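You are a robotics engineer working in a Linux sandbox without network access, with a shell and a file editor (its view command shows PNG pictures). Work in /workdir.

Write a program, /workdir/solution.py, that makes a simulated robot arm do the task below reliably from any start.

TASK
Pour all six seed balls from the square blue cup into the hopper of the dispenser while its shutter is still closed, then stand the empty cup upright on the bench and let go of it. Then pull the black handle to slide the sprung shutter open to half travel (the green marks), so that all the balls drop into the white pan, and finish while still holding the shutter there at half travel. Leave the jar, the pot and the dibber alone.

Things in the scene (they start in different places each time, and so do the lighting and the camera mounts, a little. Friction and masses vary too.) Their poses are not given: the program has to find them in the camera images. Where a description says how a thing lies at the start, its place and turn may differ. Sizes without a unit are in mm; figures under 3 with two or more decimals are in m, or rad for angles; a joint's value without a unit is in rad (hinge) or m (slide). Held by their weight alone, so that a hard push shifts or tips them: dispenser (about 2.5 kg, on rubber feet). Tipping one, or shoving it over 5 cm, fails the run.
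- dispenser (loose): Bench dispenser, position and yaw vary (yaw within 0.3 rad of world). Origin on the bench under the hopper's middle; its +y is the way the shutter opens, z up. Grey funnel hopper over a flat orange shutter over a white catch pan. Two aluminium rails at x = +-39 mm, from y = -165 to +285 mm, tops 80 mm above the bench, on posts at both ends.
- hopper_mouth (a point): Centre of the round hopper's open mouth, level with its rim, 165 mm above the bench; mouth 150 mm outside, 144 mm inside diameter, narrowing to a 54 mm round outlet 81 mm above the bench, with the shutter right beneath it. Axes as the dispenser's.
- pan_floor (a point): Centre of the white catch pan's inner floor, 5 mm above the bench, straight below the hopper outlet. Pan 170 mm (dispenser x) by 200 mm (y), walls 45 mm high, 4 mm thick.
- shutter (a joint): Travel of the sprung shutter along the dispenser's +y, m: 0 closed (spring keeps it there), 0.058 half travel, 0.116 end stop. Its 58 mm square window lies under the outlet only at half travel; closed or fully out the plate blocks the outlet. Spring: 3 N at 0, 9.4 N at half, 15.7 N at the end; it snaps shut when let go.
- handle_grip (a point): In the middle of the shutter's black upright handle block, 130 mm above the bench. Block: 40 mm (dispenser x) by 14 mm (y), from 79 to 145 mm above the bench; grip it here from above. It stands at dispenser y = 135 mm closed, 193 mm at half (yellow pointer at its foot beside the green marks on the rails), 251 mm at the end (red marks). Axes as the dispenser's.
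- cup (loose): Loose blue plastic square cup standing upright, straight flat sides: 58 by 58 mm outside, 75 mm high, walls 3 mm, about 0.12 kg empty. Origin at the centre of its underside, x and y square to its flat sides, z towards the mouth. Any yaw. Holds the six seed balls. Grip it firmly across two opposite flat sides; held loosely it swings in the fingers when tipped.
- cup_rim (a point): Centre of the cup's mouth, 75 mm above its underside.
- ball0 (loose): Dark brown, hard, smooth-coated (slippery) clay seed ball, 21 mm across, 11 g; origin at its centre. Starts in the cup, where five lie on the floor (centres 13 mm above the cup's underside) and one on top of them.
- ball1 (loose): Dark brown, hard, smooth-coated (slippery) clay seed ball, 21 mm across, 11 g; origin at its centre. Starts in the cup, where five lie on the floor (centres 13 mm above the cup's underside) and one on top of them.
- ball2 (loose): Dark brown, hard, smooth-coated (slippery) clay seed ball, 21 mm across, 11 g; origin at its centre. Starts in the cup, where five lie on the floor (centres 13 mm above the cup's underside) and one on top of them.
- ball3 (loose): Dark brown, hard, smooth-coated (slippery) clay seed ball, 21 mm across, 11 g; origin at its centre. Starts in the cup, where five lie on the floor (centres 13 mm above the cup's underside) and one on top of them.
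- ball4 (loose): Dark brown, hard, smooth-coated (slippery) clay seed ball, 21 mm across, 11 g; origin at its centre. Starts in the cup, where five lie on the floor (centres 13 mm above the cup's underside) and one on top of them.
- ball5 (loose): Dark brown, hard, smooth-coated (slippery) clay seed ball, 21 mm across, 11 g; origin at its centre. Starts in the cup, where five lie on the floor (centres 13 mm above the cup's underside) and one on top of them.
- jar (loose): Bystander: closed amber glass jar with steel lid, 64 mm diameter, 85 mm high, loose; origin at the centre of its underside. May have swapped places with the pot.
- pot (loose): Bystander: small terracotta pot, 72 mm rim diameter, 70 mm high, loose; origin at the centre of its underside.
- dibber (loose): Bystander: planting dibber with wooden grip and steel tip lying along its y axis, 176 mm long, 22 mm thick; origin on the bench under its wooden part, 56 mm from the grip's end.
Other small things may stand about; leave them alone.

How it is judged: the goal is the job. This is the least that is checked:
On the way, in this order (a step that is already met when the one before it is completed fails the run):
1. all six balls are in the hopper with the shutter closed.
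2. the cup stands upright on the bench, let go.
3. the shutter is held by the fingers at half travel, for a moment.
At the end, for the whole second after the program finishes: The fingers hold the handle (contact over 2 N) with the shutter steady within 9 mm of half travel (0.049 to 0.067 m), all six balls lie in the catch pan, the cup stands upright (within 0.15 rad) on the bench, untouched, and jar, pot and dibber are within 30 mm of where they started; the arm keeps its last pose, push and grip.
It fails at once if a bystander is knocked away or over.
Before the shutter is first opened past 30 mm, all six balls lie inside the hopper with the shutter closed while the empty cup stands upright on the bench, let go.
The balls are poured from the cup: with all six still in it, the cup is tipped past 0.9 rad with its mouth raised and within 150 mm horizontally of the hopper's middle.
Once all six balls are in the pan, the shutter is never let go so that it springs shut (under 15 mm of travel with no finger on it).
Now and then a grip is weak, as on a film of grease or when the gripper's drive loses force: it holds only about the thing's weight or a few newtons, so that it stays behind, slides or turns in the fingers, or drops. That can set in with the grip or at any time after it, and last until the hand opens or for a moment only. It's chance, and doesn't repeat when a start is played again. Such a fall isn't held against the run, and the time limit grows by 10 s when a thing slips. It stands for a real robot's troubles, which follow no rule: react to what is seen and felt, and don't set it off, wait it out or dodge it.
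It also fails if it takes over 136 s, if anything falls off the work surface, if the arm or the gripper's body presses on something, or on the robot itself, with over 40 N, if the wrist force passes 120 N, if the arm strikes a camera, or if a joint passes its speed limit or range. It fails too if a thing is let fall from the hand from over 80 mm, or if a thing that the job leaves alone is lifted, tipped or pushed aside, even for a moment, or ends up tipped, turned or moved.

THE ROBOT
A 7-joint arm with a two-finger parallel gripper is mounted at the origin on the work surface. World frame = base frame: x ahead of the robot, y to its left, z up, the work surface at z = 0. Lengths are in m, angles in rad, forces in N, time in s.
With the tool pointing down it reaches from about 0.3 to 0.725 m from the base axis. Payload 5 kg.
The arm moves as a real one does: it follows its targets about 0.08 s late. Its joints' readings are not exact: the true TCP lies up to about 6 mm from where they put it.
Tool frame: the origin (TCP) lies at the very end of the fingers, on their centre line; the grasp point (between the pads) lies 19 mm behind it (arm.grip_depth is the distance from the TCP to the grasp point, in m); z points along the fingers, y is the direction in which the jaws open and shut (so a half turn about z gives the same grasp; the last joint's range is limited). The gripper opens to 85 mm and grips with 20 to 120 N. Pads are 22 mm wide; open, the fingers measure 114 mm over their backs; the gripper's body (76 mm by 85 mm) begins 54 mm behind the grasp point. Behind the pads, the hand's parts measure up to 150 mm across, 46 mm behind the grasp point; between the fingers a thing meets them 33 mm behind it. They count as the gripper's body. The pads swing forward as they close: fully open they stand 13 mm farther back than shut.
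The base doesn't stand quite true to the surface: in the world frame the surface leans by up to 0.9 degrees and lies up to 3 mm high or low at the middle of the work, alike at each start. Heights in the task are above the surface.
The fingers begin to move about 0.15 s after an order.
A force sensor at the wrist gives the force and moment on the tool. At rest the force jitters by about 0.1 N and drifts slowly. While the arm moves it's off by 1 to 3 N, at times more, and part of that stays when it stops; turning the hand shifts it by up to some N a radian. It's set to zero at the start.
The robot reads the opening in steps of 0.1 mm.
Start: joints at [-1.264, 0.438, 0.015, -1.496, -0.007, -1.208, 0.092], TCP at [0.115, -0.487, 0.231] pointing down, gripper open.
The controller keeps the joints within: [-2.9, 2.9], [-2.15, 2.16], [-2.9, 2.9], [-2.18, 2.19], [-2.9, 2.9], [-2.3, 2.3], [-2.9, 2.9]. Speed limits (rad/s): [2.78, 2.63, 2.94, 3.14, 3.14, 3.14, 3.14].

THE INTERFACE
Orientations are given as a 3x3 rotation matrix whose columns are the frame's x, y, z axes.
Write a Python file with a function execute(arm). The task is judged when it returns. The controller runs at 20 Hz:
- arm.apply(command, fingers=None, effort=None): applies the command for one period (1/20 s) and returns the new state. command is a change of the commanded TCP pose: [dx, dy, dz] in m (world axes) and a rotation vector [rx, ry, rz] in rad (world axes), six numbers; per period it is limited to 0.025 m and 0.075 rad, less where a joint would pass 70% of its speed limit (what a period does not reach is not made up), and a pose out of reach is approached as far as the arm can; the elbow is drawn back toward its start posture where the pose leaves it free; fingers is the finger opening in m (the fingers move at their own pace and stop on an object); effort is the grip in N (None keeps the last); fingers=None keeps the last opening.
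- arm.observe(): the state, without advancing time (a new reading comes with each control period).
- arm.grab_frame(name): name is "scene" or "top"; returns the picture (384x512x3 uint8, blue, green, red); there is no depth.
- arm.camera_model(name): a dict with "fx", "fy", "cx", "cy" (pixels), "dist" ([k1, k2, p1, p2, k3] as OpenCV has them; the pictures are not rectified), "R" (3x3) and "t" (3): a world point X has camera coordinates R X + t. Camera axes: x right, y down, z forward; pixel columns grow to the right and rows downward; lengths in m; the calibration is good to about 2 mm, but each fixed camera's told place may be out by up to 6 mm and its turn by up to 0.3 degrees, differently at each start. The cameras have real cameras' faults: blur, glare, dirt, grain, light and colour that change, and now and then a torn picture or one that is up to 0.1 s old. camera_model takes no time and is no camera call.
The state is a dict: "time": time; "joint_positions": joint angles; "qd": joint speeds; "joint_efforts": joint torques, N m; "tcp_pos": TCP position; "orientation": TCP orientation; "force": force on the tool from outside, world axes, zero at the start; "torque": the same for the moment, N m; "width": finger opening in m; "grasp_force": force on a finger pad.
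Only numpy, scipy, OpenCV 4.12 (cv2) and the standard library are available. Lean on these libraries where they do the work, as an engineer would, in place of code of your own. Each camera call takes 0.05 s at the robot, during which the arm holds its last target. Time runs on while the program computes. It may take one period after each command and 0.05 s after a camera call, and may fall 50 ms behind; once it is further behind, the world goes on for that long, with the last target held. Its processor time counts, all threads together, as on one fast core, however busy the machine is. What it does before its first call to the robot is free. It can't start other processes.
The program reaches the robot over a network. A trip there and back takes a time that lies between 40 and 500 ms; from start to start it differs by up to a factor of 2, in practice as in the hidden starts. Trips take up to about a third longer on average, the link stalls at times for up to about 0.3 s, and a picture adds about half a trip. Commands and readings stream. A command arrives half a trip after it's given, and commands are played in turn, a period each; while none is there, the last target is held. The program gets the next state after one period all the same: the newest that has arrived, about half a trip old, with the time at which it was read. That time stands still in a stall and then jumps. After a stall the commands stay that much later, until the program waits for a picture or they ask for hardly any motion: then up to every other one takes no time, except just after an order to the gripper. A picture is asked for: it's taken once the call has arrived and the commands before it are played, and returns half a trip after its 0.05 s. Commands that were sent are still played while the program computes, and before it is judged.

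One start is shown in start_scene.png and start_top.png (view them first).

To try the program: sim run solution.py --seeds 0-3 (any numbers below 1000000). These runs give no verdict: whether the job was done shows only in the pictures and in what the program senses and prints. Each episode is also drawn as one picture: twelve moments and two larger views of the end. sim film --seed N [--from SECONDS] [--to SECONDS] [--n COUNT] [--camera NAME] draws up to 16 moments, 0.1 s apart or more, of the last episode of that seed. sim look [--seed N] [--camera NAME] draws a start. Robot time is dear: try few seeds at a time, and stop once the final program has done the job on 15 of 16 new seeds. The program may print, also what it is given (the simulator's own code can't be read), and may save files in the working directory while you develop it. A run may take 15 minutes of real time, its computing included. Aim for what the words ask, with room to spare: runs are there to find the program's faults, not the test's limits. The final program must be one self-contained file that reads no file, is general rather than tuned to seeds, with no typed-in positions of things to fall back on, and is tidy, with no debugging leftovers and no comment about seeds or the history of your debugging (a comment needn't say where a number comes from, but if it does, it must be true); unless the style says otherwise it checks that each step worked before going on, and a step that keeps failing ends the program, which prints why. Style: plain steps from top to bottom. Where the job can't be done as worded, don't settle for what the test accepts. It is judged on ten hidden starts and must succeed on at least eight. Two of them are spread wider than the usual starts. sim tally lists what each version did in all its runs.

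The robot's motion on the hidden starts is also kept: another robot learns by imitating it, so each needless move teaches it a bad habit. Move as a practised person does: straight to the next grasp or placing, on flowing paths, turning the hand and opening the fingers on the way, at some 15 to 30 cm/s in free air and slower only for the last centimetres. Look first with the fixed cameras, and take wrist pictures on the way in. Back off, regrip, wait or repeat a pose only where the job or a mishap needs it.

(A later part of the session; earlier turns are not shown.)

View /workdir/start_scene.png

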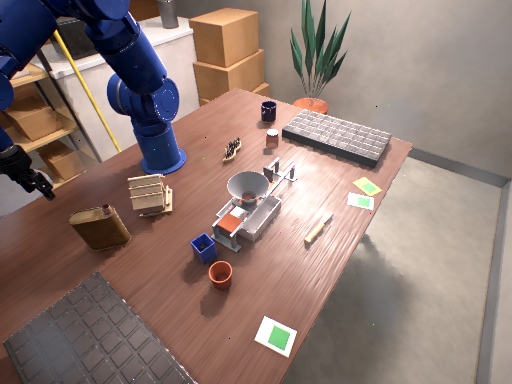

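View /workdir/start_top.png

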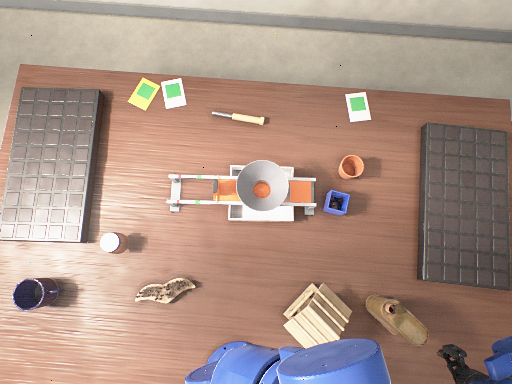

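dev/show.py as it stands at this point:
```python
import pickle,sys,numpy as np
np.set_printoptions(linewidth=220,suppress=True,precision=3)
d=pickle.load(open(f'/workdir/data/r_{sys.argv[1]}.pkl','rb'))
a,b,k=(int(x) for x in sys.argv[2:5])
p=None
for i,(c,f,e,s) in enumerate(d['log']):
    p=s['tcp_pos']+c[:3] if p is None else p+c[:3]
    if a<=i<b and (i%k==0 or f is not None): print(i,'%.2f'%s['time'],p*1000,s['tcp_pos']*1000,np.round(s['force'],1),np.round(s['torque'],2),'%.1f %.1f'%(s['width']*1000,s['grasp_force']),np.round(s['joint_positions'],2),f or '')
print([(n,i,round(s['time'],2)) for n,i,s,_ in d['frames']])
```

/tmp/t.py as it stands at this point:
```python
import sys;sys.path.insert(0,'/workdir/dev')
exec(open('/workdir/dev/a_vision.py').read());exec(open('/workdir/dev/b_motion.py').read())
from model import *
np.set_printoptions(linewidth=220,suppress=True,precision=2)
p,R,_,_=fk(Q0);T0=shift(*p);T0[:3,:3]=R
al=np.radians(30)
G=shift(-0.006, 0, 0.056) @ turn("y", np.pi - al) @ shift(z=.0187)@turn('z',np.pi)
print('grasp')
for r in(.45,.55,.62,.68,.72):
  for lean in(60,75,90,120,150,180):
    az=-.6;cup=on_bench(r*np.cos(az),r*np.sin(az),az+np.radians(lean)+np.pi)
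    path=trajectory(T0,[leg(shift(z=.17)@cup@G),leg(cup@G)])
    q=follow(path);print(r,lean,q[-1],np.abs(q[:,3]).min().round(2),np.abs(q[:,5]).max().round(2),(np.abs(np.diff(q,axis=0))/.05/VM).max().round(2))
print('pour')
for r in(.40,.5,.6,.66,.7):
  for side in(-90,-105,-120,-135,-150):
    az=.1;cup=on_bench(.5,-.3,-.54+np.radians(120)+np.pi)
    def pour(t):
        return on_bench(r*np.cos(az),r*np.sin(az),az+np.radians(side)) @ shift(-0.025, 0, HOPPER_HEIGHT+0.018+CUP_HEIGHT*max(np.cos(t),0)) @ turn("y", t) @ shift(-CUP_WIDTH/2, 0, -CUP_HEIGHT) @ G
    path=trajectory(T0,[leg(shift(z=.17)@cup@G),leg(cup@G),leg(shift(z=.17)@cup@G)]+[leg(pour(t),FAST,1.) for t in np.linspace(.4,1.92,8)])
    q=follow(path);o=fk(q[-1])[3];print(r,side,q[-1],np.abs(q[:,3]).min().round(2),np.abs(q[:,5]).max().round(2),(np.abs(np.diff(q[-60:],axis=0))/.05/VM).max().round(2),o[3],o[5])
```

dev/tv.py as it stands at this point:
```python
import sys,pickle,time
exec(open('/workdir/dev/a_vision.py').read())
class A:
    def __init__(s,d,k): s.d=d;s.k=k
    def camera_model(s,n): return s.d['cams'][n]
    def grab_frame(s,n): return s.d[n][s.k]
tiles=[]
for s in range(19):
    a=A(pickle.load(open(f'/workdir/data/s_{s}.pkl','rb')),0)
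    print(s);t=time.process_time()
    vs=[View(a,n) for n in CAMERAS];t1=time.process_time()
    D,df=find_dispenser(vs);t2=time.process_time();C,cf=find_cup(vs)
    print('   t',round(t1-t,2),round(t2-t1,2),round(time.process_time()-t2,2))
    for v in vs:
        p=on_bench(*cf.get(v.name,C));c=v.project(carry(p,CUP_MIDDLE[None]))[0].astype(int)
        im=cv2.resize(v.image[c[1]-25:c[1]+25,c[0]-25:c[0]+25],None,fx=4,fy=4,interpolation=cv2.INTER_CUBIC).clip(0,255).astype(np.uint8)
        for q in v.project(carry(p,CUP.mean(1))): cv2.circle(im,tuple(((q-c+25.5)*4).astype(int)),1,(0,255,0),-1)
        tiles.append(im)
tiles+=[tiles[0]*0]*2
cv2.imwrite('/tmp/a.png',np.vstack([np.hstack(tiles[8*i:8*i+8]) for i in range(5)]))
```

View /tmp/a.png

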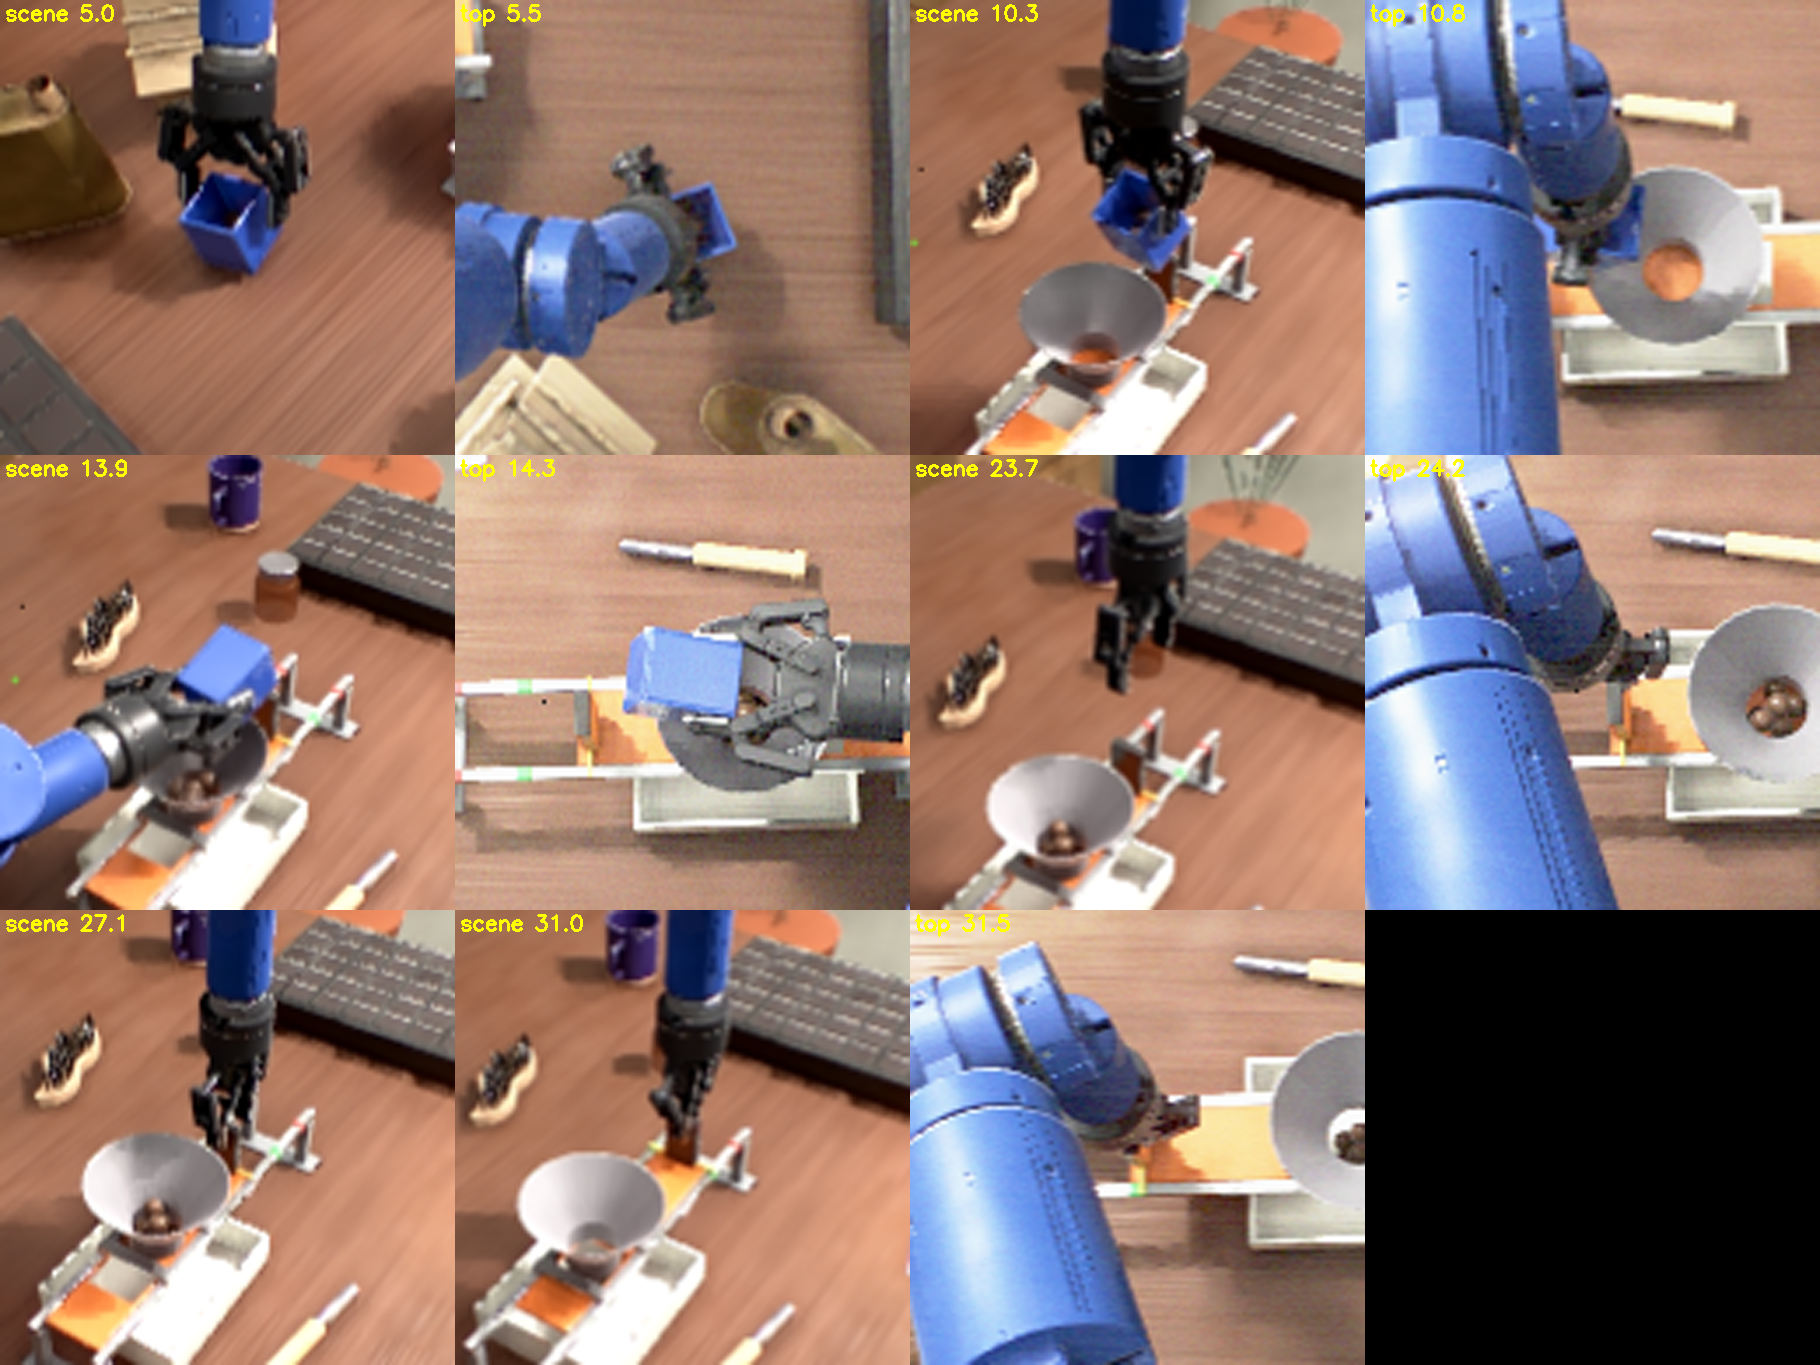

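```bash
cd /workdir; python3 dev/show.py 02095053 196 210 1; sim film --seed 3 --from 12.9 --to 13.7 --n 9 --camera top; sim film --seed 3 --from 12.9 --to 13.7 --n 9 --camera scene;  sim film --seed 3 --camera side
```

```text
196 12.87 [577.891  47.203 216.255] [577.963  52.303 212.501] [-0.1 -0.5 -2.6] [-0.98  0.09 -0.01] 57.5 53.6 [-0.58  0.82  0.32 -1.27  0.77 -1.44  1.09] 
197 12.92 [577.808  46.333 216.962] [576.887  52.069 211.874] [ 1.5  0.2 -2.6] [-1.01  0.1   0.02] 57.5 53.6 [-0.6   0.84  0.33 -1.27  0.78 -1.45  1.08] 
198 12.97 [577.736  45.57  217.564] [576.137  51.668 211.678] [ 1.4 -0.1 -2.3] [-1.02  0.11  0.02] 57.5 53.6 [-0.61  0.85  0.34 -1.27  0.79 -1.46  1.07] 
199 12.99 [577.677  44.954 218.042] [576.003  51.341 211.775] [ 0.2  0.1 -2.1] [-1.01  0.11  0.02] 57.5 53.6 [-0.62  0.86  0.35 -1.26  0.8  -1.47  1.06] 
200 13.06 [577.635  44.501 218.389] [576.041  50.258 212.47 ] [ 0.1 -0.8 -1.7] [-1.02  0.09  0.  ] 57.5 53.6 [-0.64  0.89  0.37 -1.26  0.81 -1.48  1.05] 
201 13.08 [577.607  44.208 218.613] [576.097  49.822 212.832] [-0.2 -0.8 -2. ] [-1.03  0.1  -0.01] 57.5 53.6 [-0.65  0.89  0.38 -1.26  0.81 -1.49  1.04] 
202 13.17 [577.592  44.048 218.736] [576.154  48.328 214.214] [-0.1 -0.3 -2.3] [-1.03  0.09  0.  ] 57.5 53.6 [-0.68  0.92  0.4  -1.25  0.83 -1.51  1.03] 
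203 13.22 [577.585  43.979 218.789] [576.098  47.451 215.053] [-0.9 -0.5 -2. ] [-1.03  0.09  0.  ] 57.5 53.6 [-0.69  0.94  0.42 -1.25  0.83 -1.52  1.02] 
204 13.27 [577.583  43.96  218.803] [576.042  46.552 215.79 ] [-0.9 -0.8 -4. ] [-1.29  0.14 -0.03] 57.5 53.8 [-0.71  0.96  0.43 -1.24  0.84 -1.53  1.02] 
205 13.32 [577.583  43.958 218.805] [575.991  45.648 216.321] [-0.9 -1.4 -1.1] [-1.02  0.09 -0.02] 57.5 53.8 [-0.72  0.97  0.44 -1.24  0.85 -1.54  1.01] 
206 14.38 [577.583  43.958 218.805] [577.417  44.332 219.878] [-0.1 -0.2 -1.4] [-0.96  0.08 -0.  ] 57.4 66.4 [-0.76  1.03  0.5  -1.22  0.85 -1.57  1.  ] 
207 14.41 [577.585  43.981 218.788] [577.407  44.336 219.875] [ 0.  -0.4 -1.5] [-0.96  0.08  0.01] 57.4 66.4 [-0.76  1.03  0.5  -1.22  0.85 -1.57  1.  ] 
208 14.48 [577.595  44.089 218.707] [577.395  44.333 219.85 ] [-0.1 -0.4 -1.6] [-0.96  0.08  0.  ] 57.4 66.4 [-0.76  1.03  0.5  -1.22  0.85 -1.57  1.  ] 
209 14.55 [577.622  44.366 218.496] [577.391  44.27  219.846] [-0.2 -0.3 -1.6] [-0.96  0.09 -0.01] 57.4 66.4 [-0.76  1.03  0.5  -1.22  0.85 -1.57  1.  ] 
[('top', 0, 0.34), ('scene', 0, 0.82), ('scene', 70, 4.97), ('top', 70, 5.49), ('scene', 156, 10.3), ('top', 156, 10.82), ('scene', 206, 13.86), ('top', 206, 14.35), ('scene', 383, 23.73), ('top', 383, 24.22), ('scene', 431, 27.14), ('scene', 497, 30.96), ('top', 497, 31.46)]
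picture: /workdir/pics/part_0_3.png
picture: /workdir/pics/part_1_3.png
refused: cameras: scene, top
```

View /workdir/pics/part_0_3.png

View /workdir/pics/part_1_3.png

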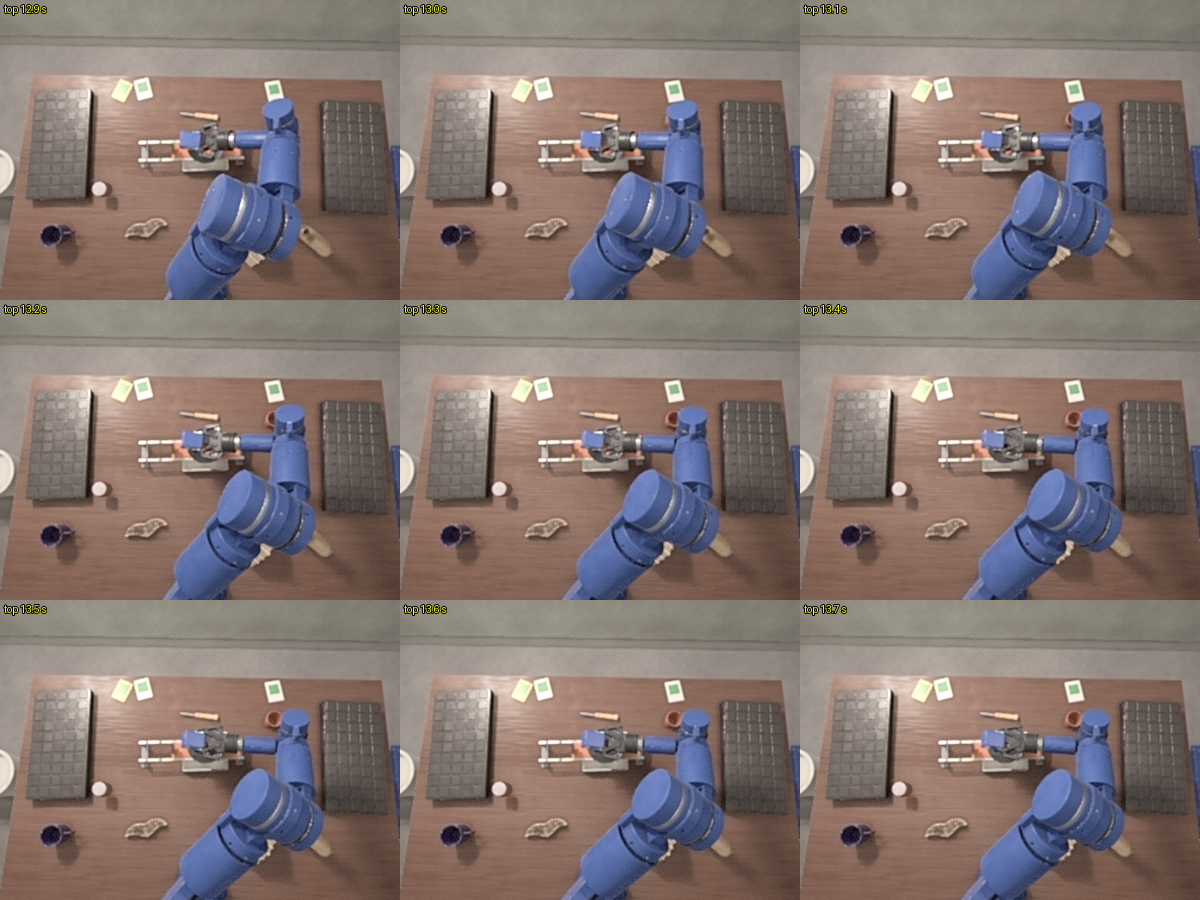

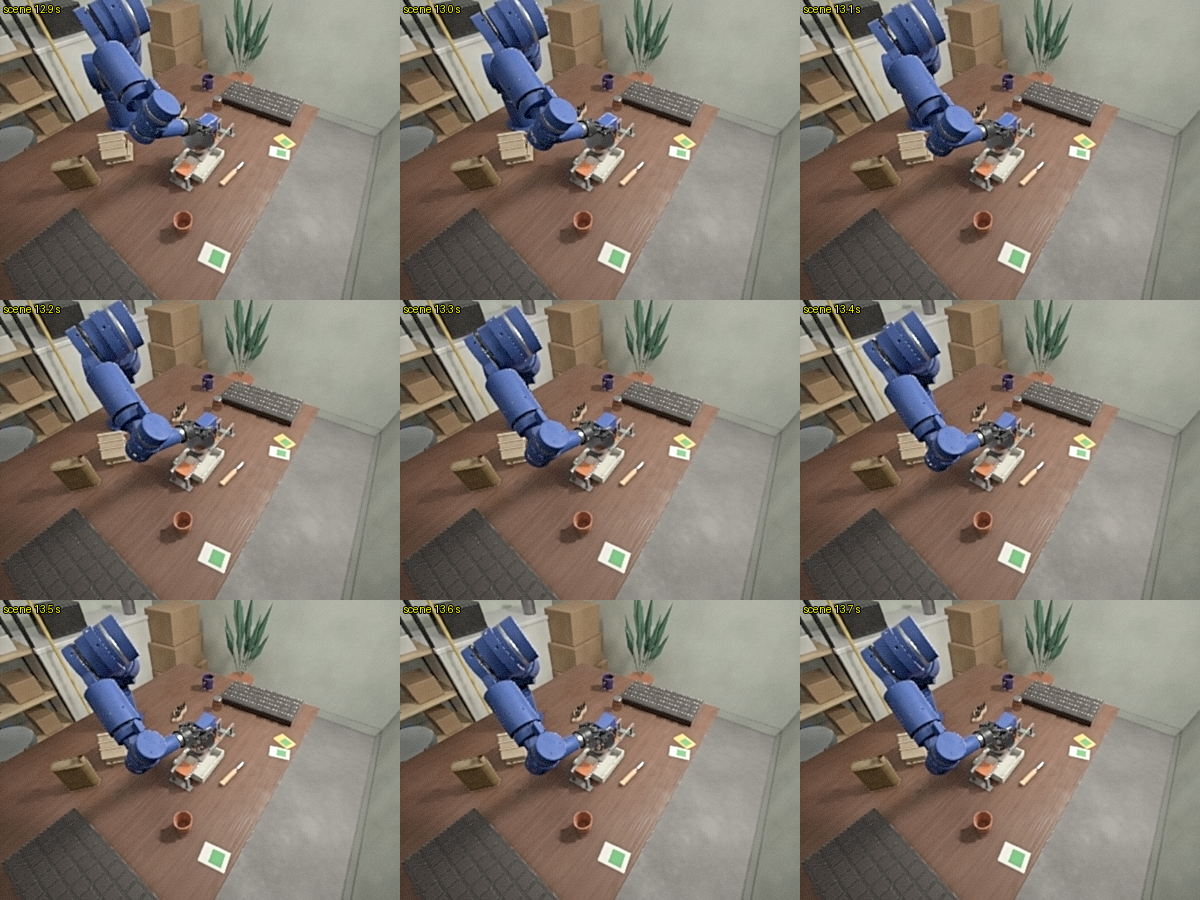

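```bash
cd /workdir; cat > /tmp/t.py <<'E'
import pickle
src=open('/workdir/dev/a_vision.py').read()
exec('\n'.join(l for l in src.split('\n') if '#DBG' not in l))
class A:
    def __init__(s,d,k): s.d=d;s.k=k
    def camera_model(s,n): return s.d['cams'][n]
    def grab_frame(s,n): return s.d[n][s.k]
VS=[[[View(A(pickle.load(open(f'/workdir/data/s_{s}.pkl','rb')),k),n) for n in CAMERAS] for k in (0,1)] for s in range(19)]
def wire(kind):
    pieces = [circle(HOPPER_RADIUS - 0.001, HOPPER_HEIGHT, 64 if kind==0 else 128)]
    for x,z in ((-0.044,.08), (-0.034,.08), (0.034,.08), (0.044,.08)) if kind<2 else ((-0.044,.077), (-0.034,.077), (0.034,.077), (0.044,.077)):
        pieces.append(line((x, -0.165, z), (x, 0.285, z), 0.012))
    corners = [(-0.085, -0.1, 0.045), (0.085, -0.1, 0.045), (0.085, 0.1, 0.045), (-0.085, 0.1, 0.045)]
    pieces += [line(a, b, 0.012) for a, b in zip(corners, corners[1:] + corners[:1])]
    if kind==3: pieces+=[line((-.033,y,.077),(.033,y,.077),.006) for y in(-.151,-.087)]
    return np.concatenate(pieces)
CF=[find_cup(v[0]) for v in VS]
for kind in range(4):
    DISPENSER=wire(kind);o=[]
    for s in range(19):
      for k in(0,1):
        D,f=find_dispenser(VS[s][k])
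        if len(f)==2:o.append(np.r_[f['scene']-f['top'],(f['scene']-f['top']-CF[s][1]['scene']+CF[s][1]['top'])[:2],dispenser_match(VS[s][k][1],on_bench(*f['scene']))])
        else: print(s,k,f)
    o=np.array(o);print(kind,np.round(o.mean(0),4),np.round(o.std(0),4),np.round(np.abs(o).max(0),4))
for s in range(19):
    vs=VS[s][0];C=CF[s][0];r=[]
    for rad,h in((.032,.085),(.035,.07)):
        R=sum(ring_response(v,rad,h) for v in vs);d=np.linalg.norm(PLAN-C[:2],axis=-1);R=R*(d>.07)*(d<.2)
        pk=(R==cv2.dilate(R,np.ones((11,11))))&(R>0);i=np.argsort(-R[pk])[:2]
        r.append([(np.round(PLAN[pk][j],2).tolist(),round(float(d[pk][j]),3),round(float(R[pk][j]),2)) for j in i])
    print(s,r)
E
OMP_NUM_THREADS=1 python3 /tmp/t.py
```

```text
11 1 {'scene': array([ 0.41607789, -0.04849288, -0.28461009])}
0 [ 1.000e-04  6.000e-04 -1.900e-03  3.000e-03 -1.700e-03  3.799e-01] [0.0068 0.0051 0.0078 0.0026 0.0027 0.0442] [0.013  0.0093 0.0249 0.0093 0.0086 0.4362]
11 1 {'scene': array([ 0.41587949, -0.04786836, -0.28476712])}
1 [-2.000e-04  5.000e-04 -2.400e-03  2.700e-03 -1.800e-03  4.057e-01] [0.0068 0.0051 0.0077 0.0024 0.0028 0.0563] [0.0134 0.0101 0.024  0.0086 0.0081 0.4858]
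11 1 {'scene': array([ 0.41458125, -0.0478343 , -0.28274745])}
2 [-0.0013  0.001   0.0006  0.0016 -0.0013  0.4044] [0.007  0.0054 0.011  0.0026 0.0028 0.0556] [0.0137 0.0118 0.0274 0.0072 0.008  0.4832]
11 1 {'scene': array([ 0.41471088, -0.04865797, -0.28232643])}
3 [-0.0012  0.0012  0.0005  0.0017 -0.0011  0.4099] [0.0071 0.005  0.0108 0.0027 0.0026 0.055 ] [0.0134 0.0101 0.0268 0.0074 0.0076 0.4919]
0 [[([0.66, -0.33], 0.141, 0.92), ([0.44, -0.08], 0.195, 0.47)], [([0.66, -0.34], 0.144, 0.51), ([0.44, -0.07], 0.198, 0.37)]]
1 [[([0.69, -0.27], 0.162, 0.92), ([0.36, -0.31], 0.173, 0.29)], [([0.69, -0.26], 0.163, 0.67), ([0.38, -0.36], 0.16, 0.29)]]
2 [[([0.43, -0.3], 0.072, 0.33), ([0.42, -0.35], 0.102, 0.29)], [([0.34, -0.32], 0.074, 0.26), ([0.41, -0.35], 0.099, 0.25)]]
3 [[([0.26, -0.23], 0.182, 0.39), ([0.22, -0.27], 0.193, 0.38)], [([0.22, -0.27], 0.199, 0.41), ([0.35, -0.39], 0.071, 0.39)]]
4 [[([0.26, -0.23], 0.199, 0.4), ([0.41, -0.43], 0.15, 0.39)], [([0.31, -0.2], 0.161, 0.34), ([0.48, -0.09], 0.195, 0.34)]]
5 [[([0.67, -0.46], 0.142, 0.25), ([0.58, -0.6], 0.164, 0.25)], [([0.59, -0.62], 0.186, 0.28), ([0.44, -0.55], 0.135, 0.28)]]
6 [[([0.61, -0.47], 0.109, 0.38), ([0.4, -0.46], 0.109, 0.34)], [([0.39, -0.46], 0.118, 0.4), ([0.61, -0.47], 0.11, 0.38)]]
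7 [[([0.65, -0.32], 0.115, 1.04), ([0.47, -0.34], 0.07, 0.41)], [([0.65, -0.32], 0.112, 0.57), ([0.47, -0.34], 0.07, 0.3)]]
8 [[([0.53, -0.37], 0.072, 0.39), ([0.5, -0.25], 0.116, 0.31)], [([0.54, -0.35], 0.083, 0.42), ([0.42, -0.26], 0.101, 0.31)]]
9 [[([0.51, -0.44], 0.107, 0.39), ([0.29, -0.28], 0.168, 0.29)], [([0.37, -0.54], 0.191, 0.38), ([0.42, -0.55], 0.184, 0.3)]]
10 [[([0.38, -0.54], 0.111, 0.34), ([0.45, -0.43], 0.071, 0.33)], [([0.3, -0.26], 0.182, 0.41), ([0.37, -0.54], 0.115, 0.31)]]
11 [[([0.71, -0.29], 0.16, 1.17), ([0.45, -0.2], 0.135, 0.31)], [([0.71, -0.29], 0.16, 0.75), ([0.44, -0.2], 0.146, 0.32)]]
12 [[([0.45, -0.18], 0.08, 0.34), ([0.27, -0.24], 0.199, 0.29)], [([0.45, -0.19], 0.071, 0.4), ([0.4, -0.43], 0.189, 0.25)]]
13 [[([0.68, -0.32], 0.189, 0.98), ([0.5, -0.02], 0.177, 0.56)], [([0.68, -0.32], 0.189, 0.56), ([0.5, -0.02], 0.18, 0.49)]]
14 [[([0.73, -0.25], 0.133, 1.0), ([0.49, -0.12], 0.158, 0.55)], [([0.73, -0.25], 0.133, 1.08), ([0.48, -0.12], 0.164, 0.47)]]
15 [[([0.69, -0.34], 0.128, 1.15), ([0.65, -0.29], 0.103, 0.39)], [([0.69, -0.34], 0.127, 0.69), ([0.56, -0.46], 0.113, 0.37)]]
16 [[([0.71, -0.29], 0.114, 0.8), ([0.61, -0.25], 0.071, 0.26)], [([0.71, -0.29], 0.118, 0.92), ([0.7, -0.24], 0.127, 0.25)]]
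17 [[([0.52, -0.37], 0.112, 0.41), ([0.31, -0.42], 0.193, 0.28)], [([0.52, -0.37], 0.106, 0.32), ([0.3, -0.42], 0.199, 0.29)]]
18 [[([0.52, -0.44], 0.115, 0.42), ([0.29, -0.53], 0.168, 0.35)], [([0.51, -0.44], 0.106, 0.37), ([0.29, -0.28], 0.174, 0.32)]]
```

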